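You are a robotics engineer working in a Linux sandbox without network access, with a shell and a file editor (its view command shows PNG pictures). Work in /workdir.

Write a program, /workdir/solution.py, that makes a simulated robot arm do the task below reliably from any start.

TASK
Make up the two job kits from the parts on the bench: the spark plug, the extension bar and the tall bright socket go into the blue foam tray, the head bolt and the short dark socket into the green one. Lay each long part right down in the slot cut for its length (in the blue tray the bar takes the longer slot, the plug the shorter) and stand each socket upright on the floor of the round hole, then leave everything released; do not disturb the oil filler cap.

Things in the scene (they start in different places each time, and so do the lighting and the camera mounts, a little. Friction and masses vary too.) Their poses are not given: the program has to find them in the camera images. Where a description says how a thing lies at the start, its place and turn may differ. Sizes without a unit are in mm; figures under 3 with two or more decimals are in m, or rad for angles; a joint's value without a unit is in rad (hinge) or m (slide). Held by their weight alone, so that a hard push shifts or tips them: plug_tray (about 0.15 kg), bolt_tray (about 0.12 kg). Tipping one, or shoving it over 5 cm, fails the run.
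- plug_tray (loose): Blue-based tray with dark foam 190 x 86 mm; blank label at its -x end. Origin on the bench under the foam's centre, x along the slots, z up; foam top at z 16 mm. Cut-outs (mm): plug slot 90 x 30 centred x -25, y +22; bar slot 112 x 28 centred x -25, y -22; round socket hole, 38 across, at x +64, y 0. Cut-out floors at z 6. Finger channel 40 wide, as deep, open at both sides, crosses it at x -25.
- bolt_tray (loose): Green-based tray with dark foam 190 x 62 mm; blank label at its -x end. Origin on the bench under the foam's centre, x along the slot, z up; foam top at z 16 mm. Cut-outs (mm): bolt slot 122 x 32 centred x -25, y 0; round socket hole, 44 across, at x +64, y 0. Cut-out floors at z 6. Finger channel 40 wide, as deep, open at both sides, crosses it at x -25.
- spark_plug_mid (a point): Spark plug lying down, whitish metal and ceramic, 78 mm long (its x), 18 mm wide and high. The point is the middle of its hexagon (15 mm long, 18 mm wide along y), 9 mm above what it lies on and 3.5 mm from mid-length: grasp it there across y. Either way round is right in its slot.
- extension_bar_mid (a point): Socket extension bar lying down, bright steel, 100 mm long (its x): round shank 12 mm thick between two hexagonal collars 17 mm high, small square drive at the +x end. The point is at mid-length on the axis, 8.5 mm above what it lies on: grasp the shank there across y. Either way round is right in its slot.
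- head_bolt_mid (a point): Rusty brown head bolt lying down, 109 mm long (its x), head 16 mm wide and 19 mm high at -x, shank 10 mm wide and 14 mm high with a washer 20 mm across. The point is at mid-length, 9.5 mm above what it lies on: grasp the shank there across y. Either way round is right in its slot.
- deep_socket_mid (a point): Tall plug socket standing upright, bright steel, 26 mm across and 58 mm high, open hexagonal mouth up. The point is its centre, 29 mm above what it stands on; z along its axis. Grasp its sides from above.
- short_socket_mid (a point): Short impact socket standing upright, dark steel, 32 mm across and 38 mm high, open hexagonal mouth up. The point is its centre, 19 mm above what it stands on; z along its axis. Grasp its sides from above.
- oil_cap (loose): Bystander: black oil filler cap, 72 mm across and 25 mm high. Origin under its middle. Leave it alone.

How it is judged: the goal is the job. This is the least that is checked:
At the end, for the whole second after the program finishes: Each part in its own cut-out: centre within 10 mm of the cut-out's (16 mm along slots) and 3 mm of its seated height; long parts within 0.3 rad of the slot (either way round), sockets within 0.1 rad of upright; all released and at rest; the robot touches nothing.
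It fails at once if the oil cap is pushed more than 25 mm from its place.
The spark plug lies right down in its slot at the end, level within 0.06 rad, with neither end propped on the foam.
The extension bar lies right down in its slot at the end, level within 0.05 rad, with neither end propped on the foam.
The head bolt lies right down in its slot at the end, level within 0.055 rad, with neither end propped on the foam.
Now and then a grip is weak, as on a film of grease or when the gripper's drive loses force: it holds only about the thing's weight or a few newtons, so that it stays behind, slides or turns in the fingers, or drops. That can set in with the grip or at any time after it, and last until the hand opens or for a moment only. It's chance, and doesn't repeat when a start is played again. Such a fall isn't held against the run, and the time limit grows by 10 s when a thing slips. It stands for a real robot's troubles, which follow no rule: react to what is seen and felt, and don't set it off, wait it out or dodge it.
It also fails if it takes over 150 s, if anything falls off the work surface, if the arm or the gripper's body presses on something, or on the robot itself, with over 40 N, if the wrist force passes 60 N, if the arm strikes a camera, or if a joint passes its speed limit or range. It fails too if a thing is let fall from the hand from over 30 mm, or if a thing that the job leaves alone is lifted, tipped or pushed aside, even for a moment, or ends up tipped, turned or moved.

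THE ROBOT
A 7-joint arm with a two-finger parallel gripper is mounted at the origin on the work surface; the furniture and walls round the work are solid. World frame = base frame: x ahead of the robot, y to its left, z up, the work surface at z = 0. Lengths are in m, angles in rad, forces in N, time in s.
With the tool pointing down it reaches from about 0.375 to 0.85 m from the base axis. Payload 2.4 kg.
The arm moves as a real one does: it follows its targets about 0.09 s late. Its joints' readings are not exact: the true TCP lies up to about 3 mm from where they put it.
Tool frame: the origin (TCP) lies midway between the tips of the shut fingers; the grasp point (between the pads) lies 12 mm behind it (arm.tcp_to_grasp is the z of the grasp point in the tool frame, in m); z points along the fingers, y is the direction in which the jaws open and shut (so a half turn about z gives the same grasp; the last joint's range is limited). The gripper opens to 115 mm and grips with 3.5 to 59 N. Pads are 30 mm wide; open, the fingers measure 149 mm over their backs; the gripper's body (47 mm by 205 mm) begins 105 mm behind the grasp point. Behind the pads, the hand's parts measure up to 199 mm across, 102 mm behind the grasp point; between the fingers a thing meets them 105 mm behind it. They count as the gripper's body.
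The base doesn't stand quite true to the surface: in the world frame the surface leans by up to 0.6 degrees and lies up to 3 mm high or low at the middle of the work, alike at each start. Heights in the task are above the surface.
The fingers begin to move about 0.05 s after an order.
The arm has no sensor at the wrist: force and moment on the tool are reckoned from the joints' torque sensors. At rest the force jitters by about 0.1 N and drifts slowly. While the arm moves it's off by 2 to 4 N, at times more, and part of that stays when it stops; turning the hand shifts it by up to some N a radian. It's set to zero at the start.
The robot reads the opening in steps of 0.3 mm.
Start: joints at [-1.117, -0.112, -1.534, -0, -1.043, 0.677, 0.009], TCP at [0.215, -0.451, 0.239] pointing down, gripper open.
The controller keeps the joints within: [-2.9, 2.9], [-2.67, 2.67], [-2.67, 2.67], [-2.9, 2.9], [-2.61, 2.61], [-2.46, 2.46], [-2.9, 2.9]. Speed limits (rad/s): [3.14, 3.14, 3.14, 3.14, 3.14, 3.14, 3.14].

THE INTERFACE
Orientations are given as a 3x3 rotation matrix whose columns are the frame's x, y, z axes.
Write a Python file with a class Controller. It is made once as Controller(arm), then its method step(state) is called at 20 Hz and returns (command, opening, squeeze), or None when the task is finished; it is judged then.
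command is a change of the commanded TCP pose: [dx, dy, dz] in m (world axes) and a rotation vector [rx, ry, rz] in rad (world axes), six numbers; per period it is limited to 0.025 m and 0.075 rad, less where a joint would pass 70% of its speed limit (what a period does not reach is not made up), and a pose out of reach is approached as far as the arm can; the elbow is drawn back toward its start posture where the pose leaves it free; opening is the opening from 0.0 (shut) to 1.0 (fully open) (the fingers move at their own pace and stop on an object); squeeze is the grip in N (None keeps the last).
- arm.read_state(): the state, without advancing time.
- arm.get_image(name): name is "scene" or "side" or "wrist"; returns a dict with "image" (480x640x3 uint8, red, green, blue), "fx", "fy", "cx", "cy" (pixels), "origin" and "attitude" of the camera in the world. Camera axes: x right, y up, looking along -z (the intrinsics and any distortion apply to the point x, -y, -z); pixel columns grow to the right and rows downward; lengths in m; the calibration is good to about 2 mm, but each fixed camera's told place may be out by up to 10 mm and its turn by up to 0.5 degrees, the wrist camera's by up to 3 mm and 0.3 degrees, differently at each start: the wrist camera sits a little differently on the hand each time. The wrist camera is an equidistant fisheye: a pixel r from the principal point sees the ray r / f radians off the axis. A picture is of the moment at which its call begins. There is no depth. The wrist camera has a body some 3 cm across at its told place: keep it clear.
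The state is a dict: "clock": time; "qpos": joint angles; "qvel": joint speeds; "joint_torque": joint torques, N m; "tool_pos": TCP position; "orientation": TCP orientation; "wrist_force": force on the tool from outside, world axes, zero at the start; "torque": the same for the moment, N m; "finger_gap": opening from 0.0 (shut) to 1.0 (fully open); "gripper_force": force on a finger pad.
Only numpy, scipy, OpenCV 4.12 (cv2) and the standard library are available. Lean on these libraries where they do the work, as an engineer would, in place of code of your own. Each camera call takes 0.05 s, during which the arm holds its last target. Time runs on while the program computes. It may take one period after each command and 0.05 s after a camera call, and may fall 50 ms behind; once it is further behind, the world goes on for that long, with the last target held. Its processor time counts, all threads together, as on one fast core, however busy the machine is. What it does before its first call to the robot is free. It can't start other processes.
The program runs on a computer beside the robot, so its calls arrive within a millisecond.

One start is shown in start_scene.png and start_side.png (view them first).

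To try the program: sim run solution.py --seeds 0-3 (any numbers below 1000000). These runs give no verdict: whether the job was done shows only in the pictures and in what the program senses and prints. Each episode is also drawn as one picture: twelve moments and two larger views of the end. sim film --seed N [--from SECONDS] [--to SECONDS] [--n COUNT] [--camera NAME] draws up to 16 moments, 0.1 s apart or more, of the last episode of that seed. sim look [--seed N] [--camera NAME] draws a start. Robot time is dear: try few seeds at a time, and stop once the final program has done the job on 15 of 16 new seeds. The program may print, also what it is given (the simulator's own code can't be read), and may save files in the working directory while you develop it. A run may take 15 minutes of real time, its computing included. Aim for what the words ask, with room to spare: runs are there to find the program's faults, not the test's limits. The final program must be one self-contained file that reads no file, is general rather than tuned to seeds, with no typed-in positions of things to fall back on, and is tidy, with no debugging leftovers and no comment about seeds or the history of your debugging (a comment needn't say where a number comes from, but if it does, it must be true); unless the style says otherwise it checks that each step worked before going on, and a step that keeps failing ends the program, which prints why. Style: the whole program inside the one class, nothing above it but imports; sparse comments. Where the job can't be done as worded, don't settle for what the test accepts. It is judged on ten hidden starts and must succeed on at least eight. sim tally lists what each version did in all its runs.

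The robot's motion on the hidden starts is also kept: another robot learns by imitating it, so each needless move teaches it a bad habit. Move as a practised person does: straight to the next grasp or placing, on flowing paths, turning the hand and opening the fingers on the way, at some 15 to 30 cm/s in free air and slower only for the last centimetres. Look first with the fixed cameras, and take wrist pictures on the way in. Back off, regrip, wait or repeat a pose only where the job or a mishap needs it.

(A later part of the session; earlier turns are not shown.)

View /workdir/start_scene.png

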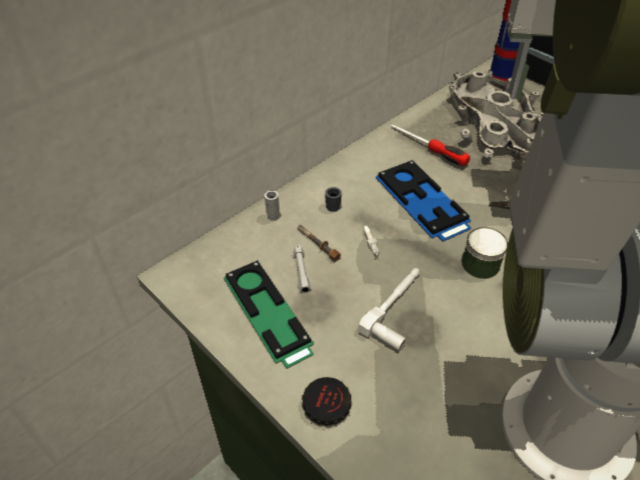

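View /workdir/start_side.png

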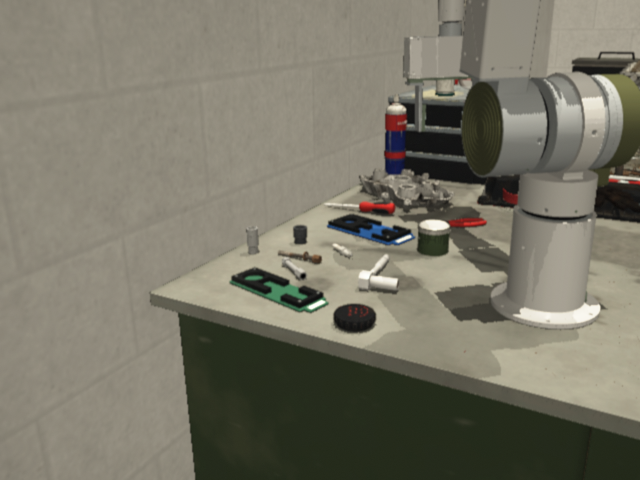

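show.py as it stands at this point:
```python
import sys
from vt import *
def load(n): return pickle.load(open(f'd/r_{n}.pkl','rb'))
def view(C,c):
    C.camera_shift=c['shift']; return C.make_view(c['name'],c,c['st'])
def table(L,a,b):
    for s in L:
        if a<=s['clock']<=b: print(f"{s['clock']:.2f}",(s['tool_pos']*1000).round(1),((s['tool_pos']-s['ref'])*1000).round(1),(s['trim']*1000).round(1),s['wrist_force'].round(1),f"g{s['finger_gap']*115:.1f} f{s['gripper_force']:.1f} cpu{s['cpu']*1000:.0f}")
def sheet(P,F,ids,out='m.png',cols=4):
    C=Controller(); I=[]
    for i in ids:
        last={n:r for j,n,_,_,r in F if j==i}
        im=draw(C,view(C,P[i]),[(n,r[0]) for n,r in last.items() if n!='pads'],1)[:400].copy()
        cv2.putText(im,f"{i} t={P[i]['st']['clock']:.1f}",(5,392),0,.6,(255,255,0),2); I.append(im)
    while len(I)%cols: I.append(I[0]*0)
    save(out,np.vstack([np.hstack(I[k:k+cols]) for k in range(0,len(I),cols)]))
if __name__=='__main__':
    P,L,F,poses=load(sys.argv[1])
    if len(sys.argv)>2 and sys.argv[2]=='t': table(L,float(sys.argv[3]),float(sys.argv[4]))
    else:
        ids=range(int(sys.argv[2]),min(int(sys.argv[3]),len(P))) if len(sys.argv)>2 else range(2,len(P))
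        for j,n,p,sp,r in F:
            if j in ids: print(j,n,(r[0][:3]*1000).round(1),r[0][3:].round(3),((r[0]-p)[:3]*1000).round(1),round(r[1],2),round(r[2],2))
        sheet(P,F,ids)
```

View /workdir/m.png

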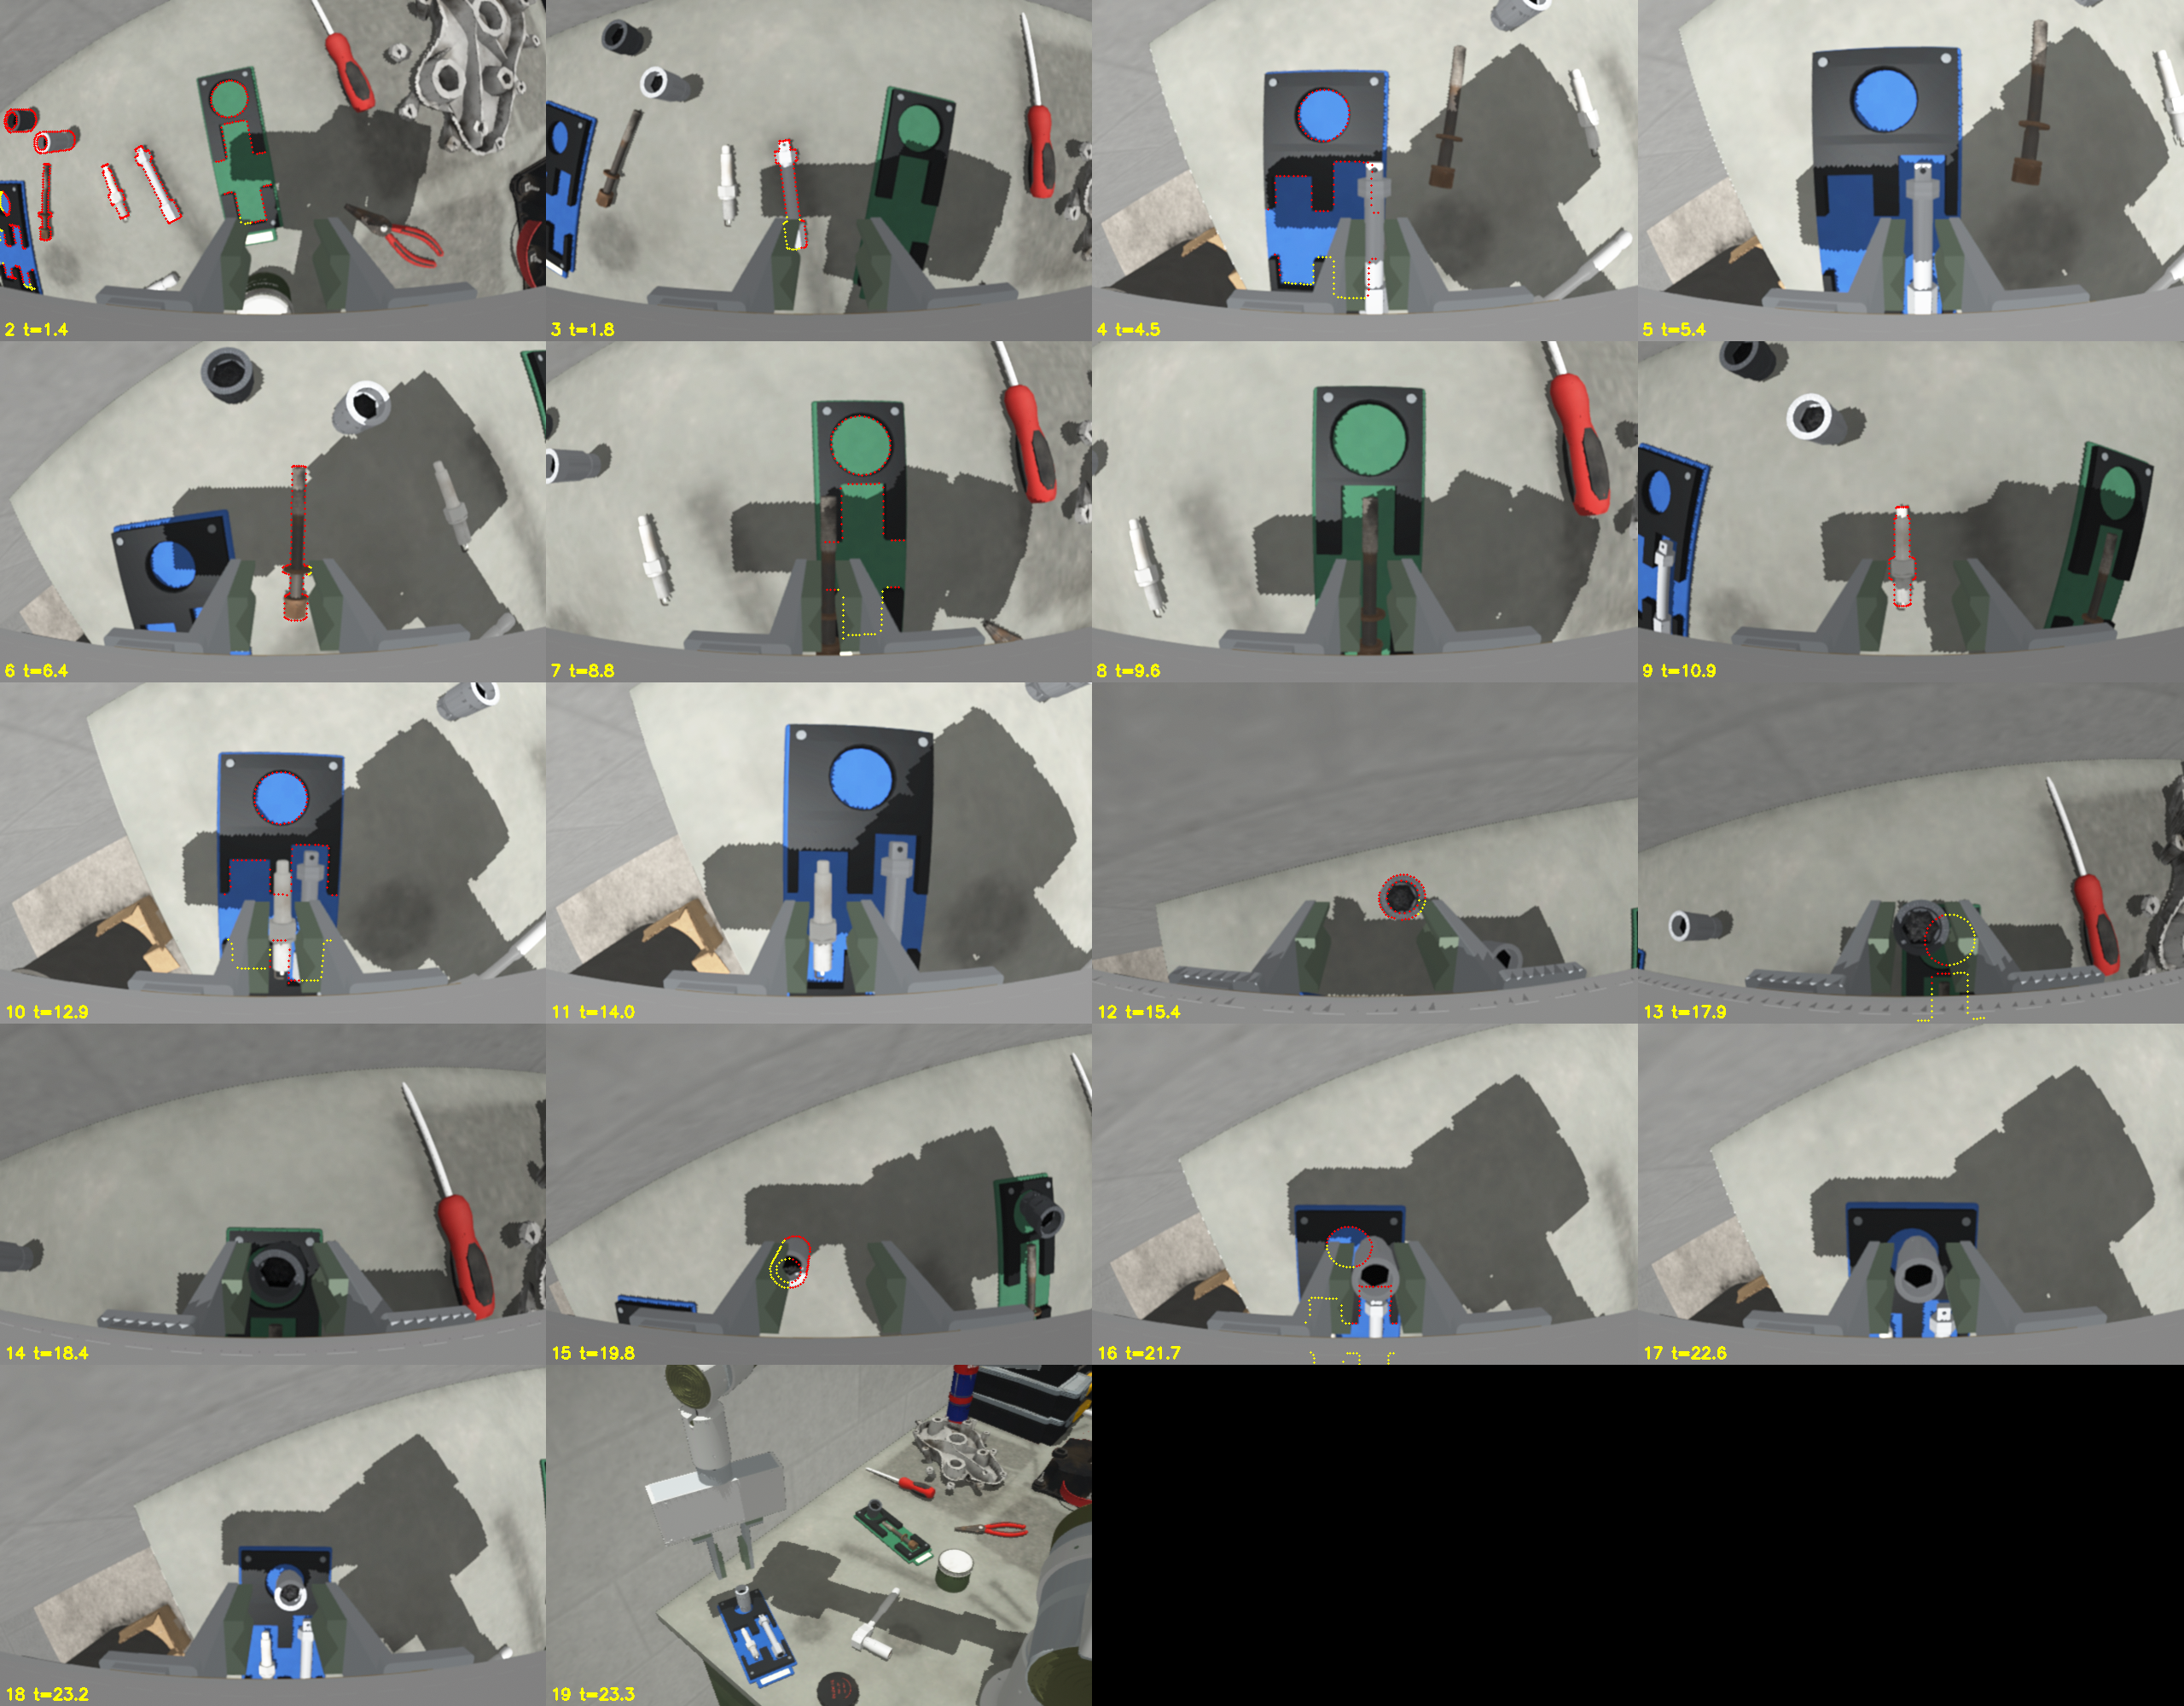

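```bash
cd /workdir; python3 - <<'E'
from show import *
from scipy.spatial.transform import Rotation as Ro
P,L,F,poses=load(2)
for c in P[:2]: print(c['st']['clock'],c['st']['tool_pos'],c['st']['qpos'])
table(L,0,.9)
T=np.array([s['clock'] for s in L[:-1]]); M=np.array([s['tool_pos'] for s in L[:-1]]); Q=L[0]['tool_pos']+np.cumsum([s['cmd'][0][:3] for s in L[:-1]],0)
R=Ro.from_matrix(L[0]['orientation'])
for i,s in enumerate(L[:-1]):
    if i>8 and np.ptp(Q[i-6:i],axis=0).max()<.001: print(round(s['clock'],2),(M[i]-Q[i])*1000,(Ro.from_matrix(s['orientation'])*R.inv()).as_rotvec())
    R=Ro.from_rotvec(s['cmd'][0][3:])*R
# FIR
for k in range(3):
    n=12;A=np.array([np.r_[Q[i-n:i,k][::-1],1] for i in range(n,len(Q))]);w=np.linalg.lstsq(A,M[n:,k])[0];print(w,(A@w-M[n:,k]).std())
E
python3 show.py 2 t 8.6 9.8; python3 show.py 2 t 10.8 11.7
```

```text
0.0 [ 0.2144 -0.4497  0.2355] [-1.1172 -0.1064 -1.5337  0.     -1.0457  0.6769  0.0088]
0.05 [ 0.2144 -0.4497  0.2355] [-1.1172 -0.1064 -1.5337  0.     -1.0457  0.6769  0.0088]
0.00 [ 214.4 -449.7  235.5] [0. 0. 0.] [0. 0. 0.] [0. 0. 0.] g114.9 f0.0 cpu284
0.41 [ 214.4 -449.7  235.5] [-0.5 -0.6  0.1] [ 0.1  0.1 -0. ] [-0.2 -0.4 -0. ] g114.9 f0.0 cpu0
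0.46 [ 214.4 -449.7  235.5] [-2.  -2.4  0. ] [ 0.2  0.2 -0. ] [-0.1 -0.5 -0. ] g114.9 f0.0 cpu0
0.51 [ 214.4 -449.7  235.5] [-4.5 -5.3  0.1] [ 0.2  0.3 -0. ] [-0.2 -0.4 -0.2] g114.9 f0.0 cpu0
0.56 [ 214.7 -449.6  235.6] [-7.5 -9.   0.1] [ 0.4  0.5 -0.1] [-1.3 -1.2 -0.7] g114.9 f0.0 cpu0
0.61 [ 216.7 -448.4  236.7] [ -9.6 -12.6   1.2] [ 0.6  0.5 -0.3] [-1.  -1.2 -1.2] g114.9 f0.0 cpu0
0.66 [ 220.4 -446.5  238.5] [-10.7 -16.3   3. ] [ 0.6  0.5 -0.9] [-1.4 -1.2  0.4] g114.9 f0.0 cpu0
0.71 [ 224.5 -442.6  239.5] [-12.1 -18.9   4.2] [ 0.6  0.5 -1.5] [-2.4 -1.1 -0.2] g114.9 f0.0 cpu1
0.76 [ 229.  -436.8  239.2] [-13.7 -20.3   5.1] [ 0.6  0.5 -2.1] [-2.1 -1.1 -1. ] g112.3 f0.0 cpu0
0.81 [ 234.1 -430.2  238.2] [-15.3 -21.5   6.4] [ 0.6  0.5 -2.7] [-1.8 -1.   0.1] g107.3 f0.0 cpu0
0.86 [ 239.9 -423.2  237. ] [-16.6 -22.9   8.3] [ 0.6  0.5 -3.1] [-1.3 -1.9  0.2] g101.5 f0.0 cpu0
2.71 [ 1.0961 -1.8354  3.2567] [-0.0016 -0.0089 -0.    ]
2.76 [ 1.0269 -1.7308  3.1249] [-0.0015 -0.0088 -0.    ]
2.81 [ 0.8092 -1.5778  3.0161] [-0.0013 -0.0083 -0.    ]
2.86 [ 1.0736 -1.6779  3.124 ] [-0.0015 -0.0088 -0.0005]
2.91 [ 1.2235 -1.5468  1.5928] [-0.0015 -0.0087  0.    ]
7.01 [ 0.9654 -1.2005  3.1516] [-0.0055 -0.0057  0.0004]
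7.06 [ 0.8895 -1.1554  3.0153] [-0.0055 -0.0056  0.0004]
7.11 [ 1.2865 -1.3285  3.2894] [-0.0057 -0.0064  0.0006]
7.16 [ 1.0611 -1.0701  1.5709] [-0.0056 -0.0063  0.0004]
11.46 [2.9012 0.6627 3.9832] [-0.0008 -0.0104  0.002 ]
11.51 [2.8376 0.6224 3.9973] [-0.0009 -0.0105  0.002 ]
11.56 [2.7937 0.4957 3.9771] [-0.0007 -0.0104  0.0015]
11.61 [3.0058 0.3328 2.3378] [-0.0009 -0.0104  0.0019]
16.11 [ 1.2004 -2.0584  2.898 ] [-0.004  -0.0082  0.0001]
16.16 [ 0.5823 -2.0263  2.3617] [-0.0039 -0.007  -0.0001]
16.21 [ 0.0913 -2.0483  1.9696] [-0.0037 -0.006  -0.0005]
16.26 [ 0.4945 -1.8438  0.1684] [-0.0038 -0.0064 -0.0002]
20.66 [ 0.5367 -1.8505  2.8351] [-0.0052 -0.0059 -0.0003]
20.71 [ 0.4057 -1.7328  2.6378] [-0.005  -0.0056 -0.0003]
20.76 [ 0.7102 -2.6675  0.9309] [-0.0053 -0.0063  0.    ]
[-1.0628  2.7506 -1.8776  2.1813 -1.3549  0.6799 -0.5185  0.367  -0.2122  0.0829 -0.2235  0.185   0.0025] 0.0019697827809071295
[-0.6065  2.3642 -1.9149  1.6195 -0.7325  0.5357 -0.4054  0.1989 -0.057   0.0555 -0.0498 -0.004  -0.0016] 0.001455007196665514
[-0.2301  0.6629  0.0801  0.6298 -0.3008  0.4113 -0.168  -0.1808  0.0454  0.1711 -0.0028 -0.1186  0.0041] 0.0024067771631846526
8.61 [ 389.3 -261.5   46.5] [14.5 19.5  0.6] [ 0.1  1.1 -7.1] [-3.1  0.  -1.9] g9.4 f30.0 cpu0
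8.66 [ 383.3 -270.4   46.5] [12.6 17.7  2.7] [ 0.1  1.1 -7.1] [-3.6  0.2 -1.1] g9.4 f30.0 cpu1
8.71 [ 377.4 -278.3   46.1] [11.9 18.7  7.6] [ 0.1  1.1 -7.1] [-2.9  0.7 -0.7] g9.4 f30.0 cpu0
8.76 [ 372.  -285.4   44.9] [10.5 18.4 13. ] [ 0.1  1.1 -7.1] [-2.4  1.1 -1.4] g9.4 f30.0 cpu14
8.86 [ 363.3 -299.2   38.6] [ 3.5  7.8 11.2] [ 0.1  1.1 -7.1] [-4.8 -3.1 -1. ] g9.4 f30.0 cpu0
8.91 [ 362.  -300.8   36. ] [ 3.1  7.9 12.5] [ 0.1  1.1 -7.1] [-3.1  4.5 -0. ] g9.4 f30.0 cpu0
8.96 [ 361.7 -308.2   32.9] [ 3.   0.8 12.8] [ 0.1  1.1 -7.1] [-4.1 -2.1 -0. ] g9.4 f30.0 cpu0
9.01 [ 360.8 -312.7   28.6] [ 2.1 -3.6 10.9] [ 0.1  1.1 -7.1] [-5.2 -2.6  0.2] g9.4 f30.0 cpu0
9.06 [ 360.4 -312.6   23.7] [ 1.7 -3.5  7.2] [ 0.1  1.1 -7.1] [-4.7 -1.  -0.7] g9.4 f30.0 cpu0
9.11 [ 359.2 -311.5   19. ] [ 0.6 -2.3  3.8] [-0.   1.1 -7.1] [-4.1 -1.3 -1.6] g9.4 f30.0 cpu0
9.16 [ 358.4 -310.2   15.5] [-0.2 -1.1  1.6] [ 0.   1.1 -7.1] [-3.6  0.4 -1.1] g9.4 f30.0 cpu0
9.21 [ 358.5 -309.8   13.5] [-0.2 -0.6  1.1] [ 0.1  1.3 -7.1] [-3.8  0.1  0.1] g9.4 f30.0 cpu0
9.26 [ 359.1 -310.7   12.2] [ 0.4 -1.5  1.3] [-0.   1.6 -7.1] [-4.2 -0.4  1. ] g9.4 f30.0 cpu0
9.31 [ 359.7 -311.1   10.9] [ 1.  -1.9  1.4] [-0.2  2.  -7.1] [-3.6 -0.5  0.8] g9.4 f30.0 cpu0
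9.36 [ 359.6 -310.9    9.2] [ 0.9 -1.7  1.2] [-0.4  2.3 -7.1] [-2.2  0.7  0.2] g9.4 f30.0 cpu0
9.41 [ 358.9 -310.5    7.4] [ 0.2 -1.3  0.8] [-0.4  2.6 -6.5] [-3.9 -0.4 -0.4] g9.4 f30.0 cpu1
9.46 [ 358.8 -310.3    6.8] [ 0.1 -1.1  0. ] [-0.4  2.6 -6.5] [-6.  -0.   6.9] g9.4 f30.0 cpu0
9.51 [ 359.  -310.3    6.7] [ 0.3 -1.1 -0.1] [-0.4  2.6 -6.5] [-7.1 -0.9 16.6] g9.4 f30.0 cpu0
9.56 [ 359.3 -311.1    6.5] [ 0.6 -1.9 -0.2] [-0.4  2.6 -6.5] [-8.4 -2.9  6.2] g12.1 f2.3 cpu0
9.61 [ 360.  -311.7    6.5] [ 1.4 -2.6 -1.5] [-0.7  3.1 -6.4] [-7.6 -3.8  9.5] g17.0 f4.4 cpu5
9.71 [ 360.6 -311.9    6.5] [ 1.9 -2.8 -5. ] [-1.1  3.6 -6.3] [-6.8 -3.9 12.3] g21.0 f6.3 cpu0
9.76 [ 360.5 -312.1    6.5] [ 1.9 -2.9 -9.7] [-1.5  4.2 -5.8] [-6.9 -4.5 12.2] g21.2 f6.2 cpu0
10.81 [ 427.2 -179.    36.9] [ -9.8 -16.8   5. ] [-0.5  2.9 -5.3] [-4.6 -1.   0.5] g42.0 f0.0 cpu0
10.86 [ 430.2 -171.5   36.4] [ -7.7 -11.9  11.2] [-0.5  2.9 -5.2] [-4.8 -0.2  0.6] g42.0 f0.0 cpu19
10.96 [ 435.4 -159.7   32.1] [-2.1  0.1 12. ] [-0.5  2.9 -5.2] [-3.   2.1 -1.7] g42.0 f0.0 cpu0
11.01 [ 436.9 -159.7   29.8] [-0.2  0.4 14.9] [-0.5  2.9 -5.2] [-6.5 -1.1 -0.3] g42.0 f0.0 cpu0
11.06 [ 441.7 -159.9   26.2] [ 4.8  0.4 16.1] [-0.5  2.9 -5.2] [-2.6 -0.6  1.7] g42.0 f0.0 cpu0
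11.11 [ 441.7 -160.1   20.3] [ 4.9  0.2 14.2] [-0.5  2.9 -5.2] [-3.8 -1.3  0.2] g42.0 f0.0 cpu0
11.16 [ 438.6 -159.7   13.5] [ 1.9  0.8 10. ] [-0.8  2.9 -5.2] [-5.1 -1.2 -1.4] g42.0 f0.0 cpu0
11.21 [ 436.6 -158.     7.4] [-0.   2.4  4.8] [-0.8  2.4 -5.2] [-4.5  0.5 -1. ] g42.0 f0.0 cpu0
11.26 [ 435.7 -158.1    3. ] [-1.   2.4  0.4] [-0.8  2.4 -5.2] [-5.5 -1.  -0.8] g42.0 f0.0 cpu0
11.31 [ 435.7 -158.5    1.7] [-1.   2.  -0.9] [-0.8  2.4 -5.2] [-7.4  1.   0.8] g42.0 f0.0 cpu0
11.36 [ 438.4 -159.2    1.4] [ 1.8  1.2 -1.1] [-0.8  2.4 -5.2] [-3.8 -0.7  2.8] g39.3 f2.2 cpu0
11.41 [ 438.6 -158.3    1.4] [ 2.   2.1 -1.2] [-0.8  2.4 -5.2] [-4.4  1.2  4.5] g34.4 f2.8 cpu0
11.46 [ 438.7 -157.4    1.3] [ 2.1  3.1 -1.2] [-0.8  2.4 -5.2] [-3.3  3.9  4.3] g28.6 f2.6 cpu0
11.51 [ 438.7 -157.4    1.3] [ 2.   3.1 -1.2] [-0.8  2.4 -5.2] [-3.7  3.2  3.1] g22.6 f2.1 cpu0
11.56 [ 438.6 -157.5    1.3] [ 2.   2.9 -1.3] [-0.8  2.4 -5.2] [-3.5  3.9  4.9] g16.5 f2.9 cpu0
11.61 [ 438.6 -157.5    1.3] [ 1.8  2.2 -2.6] [-1.2  1.8 -5. ] [-3.6  3.3  3.8] g16.3 f30.8 cpu0
11.66 [ 438.6 -157.5    1.3] [ 1.2 -0.3 -6.4] [-1.6  1.2 -4.7] [-3.4  4.1  4.4] g16.3 f30.3 cpu0
```

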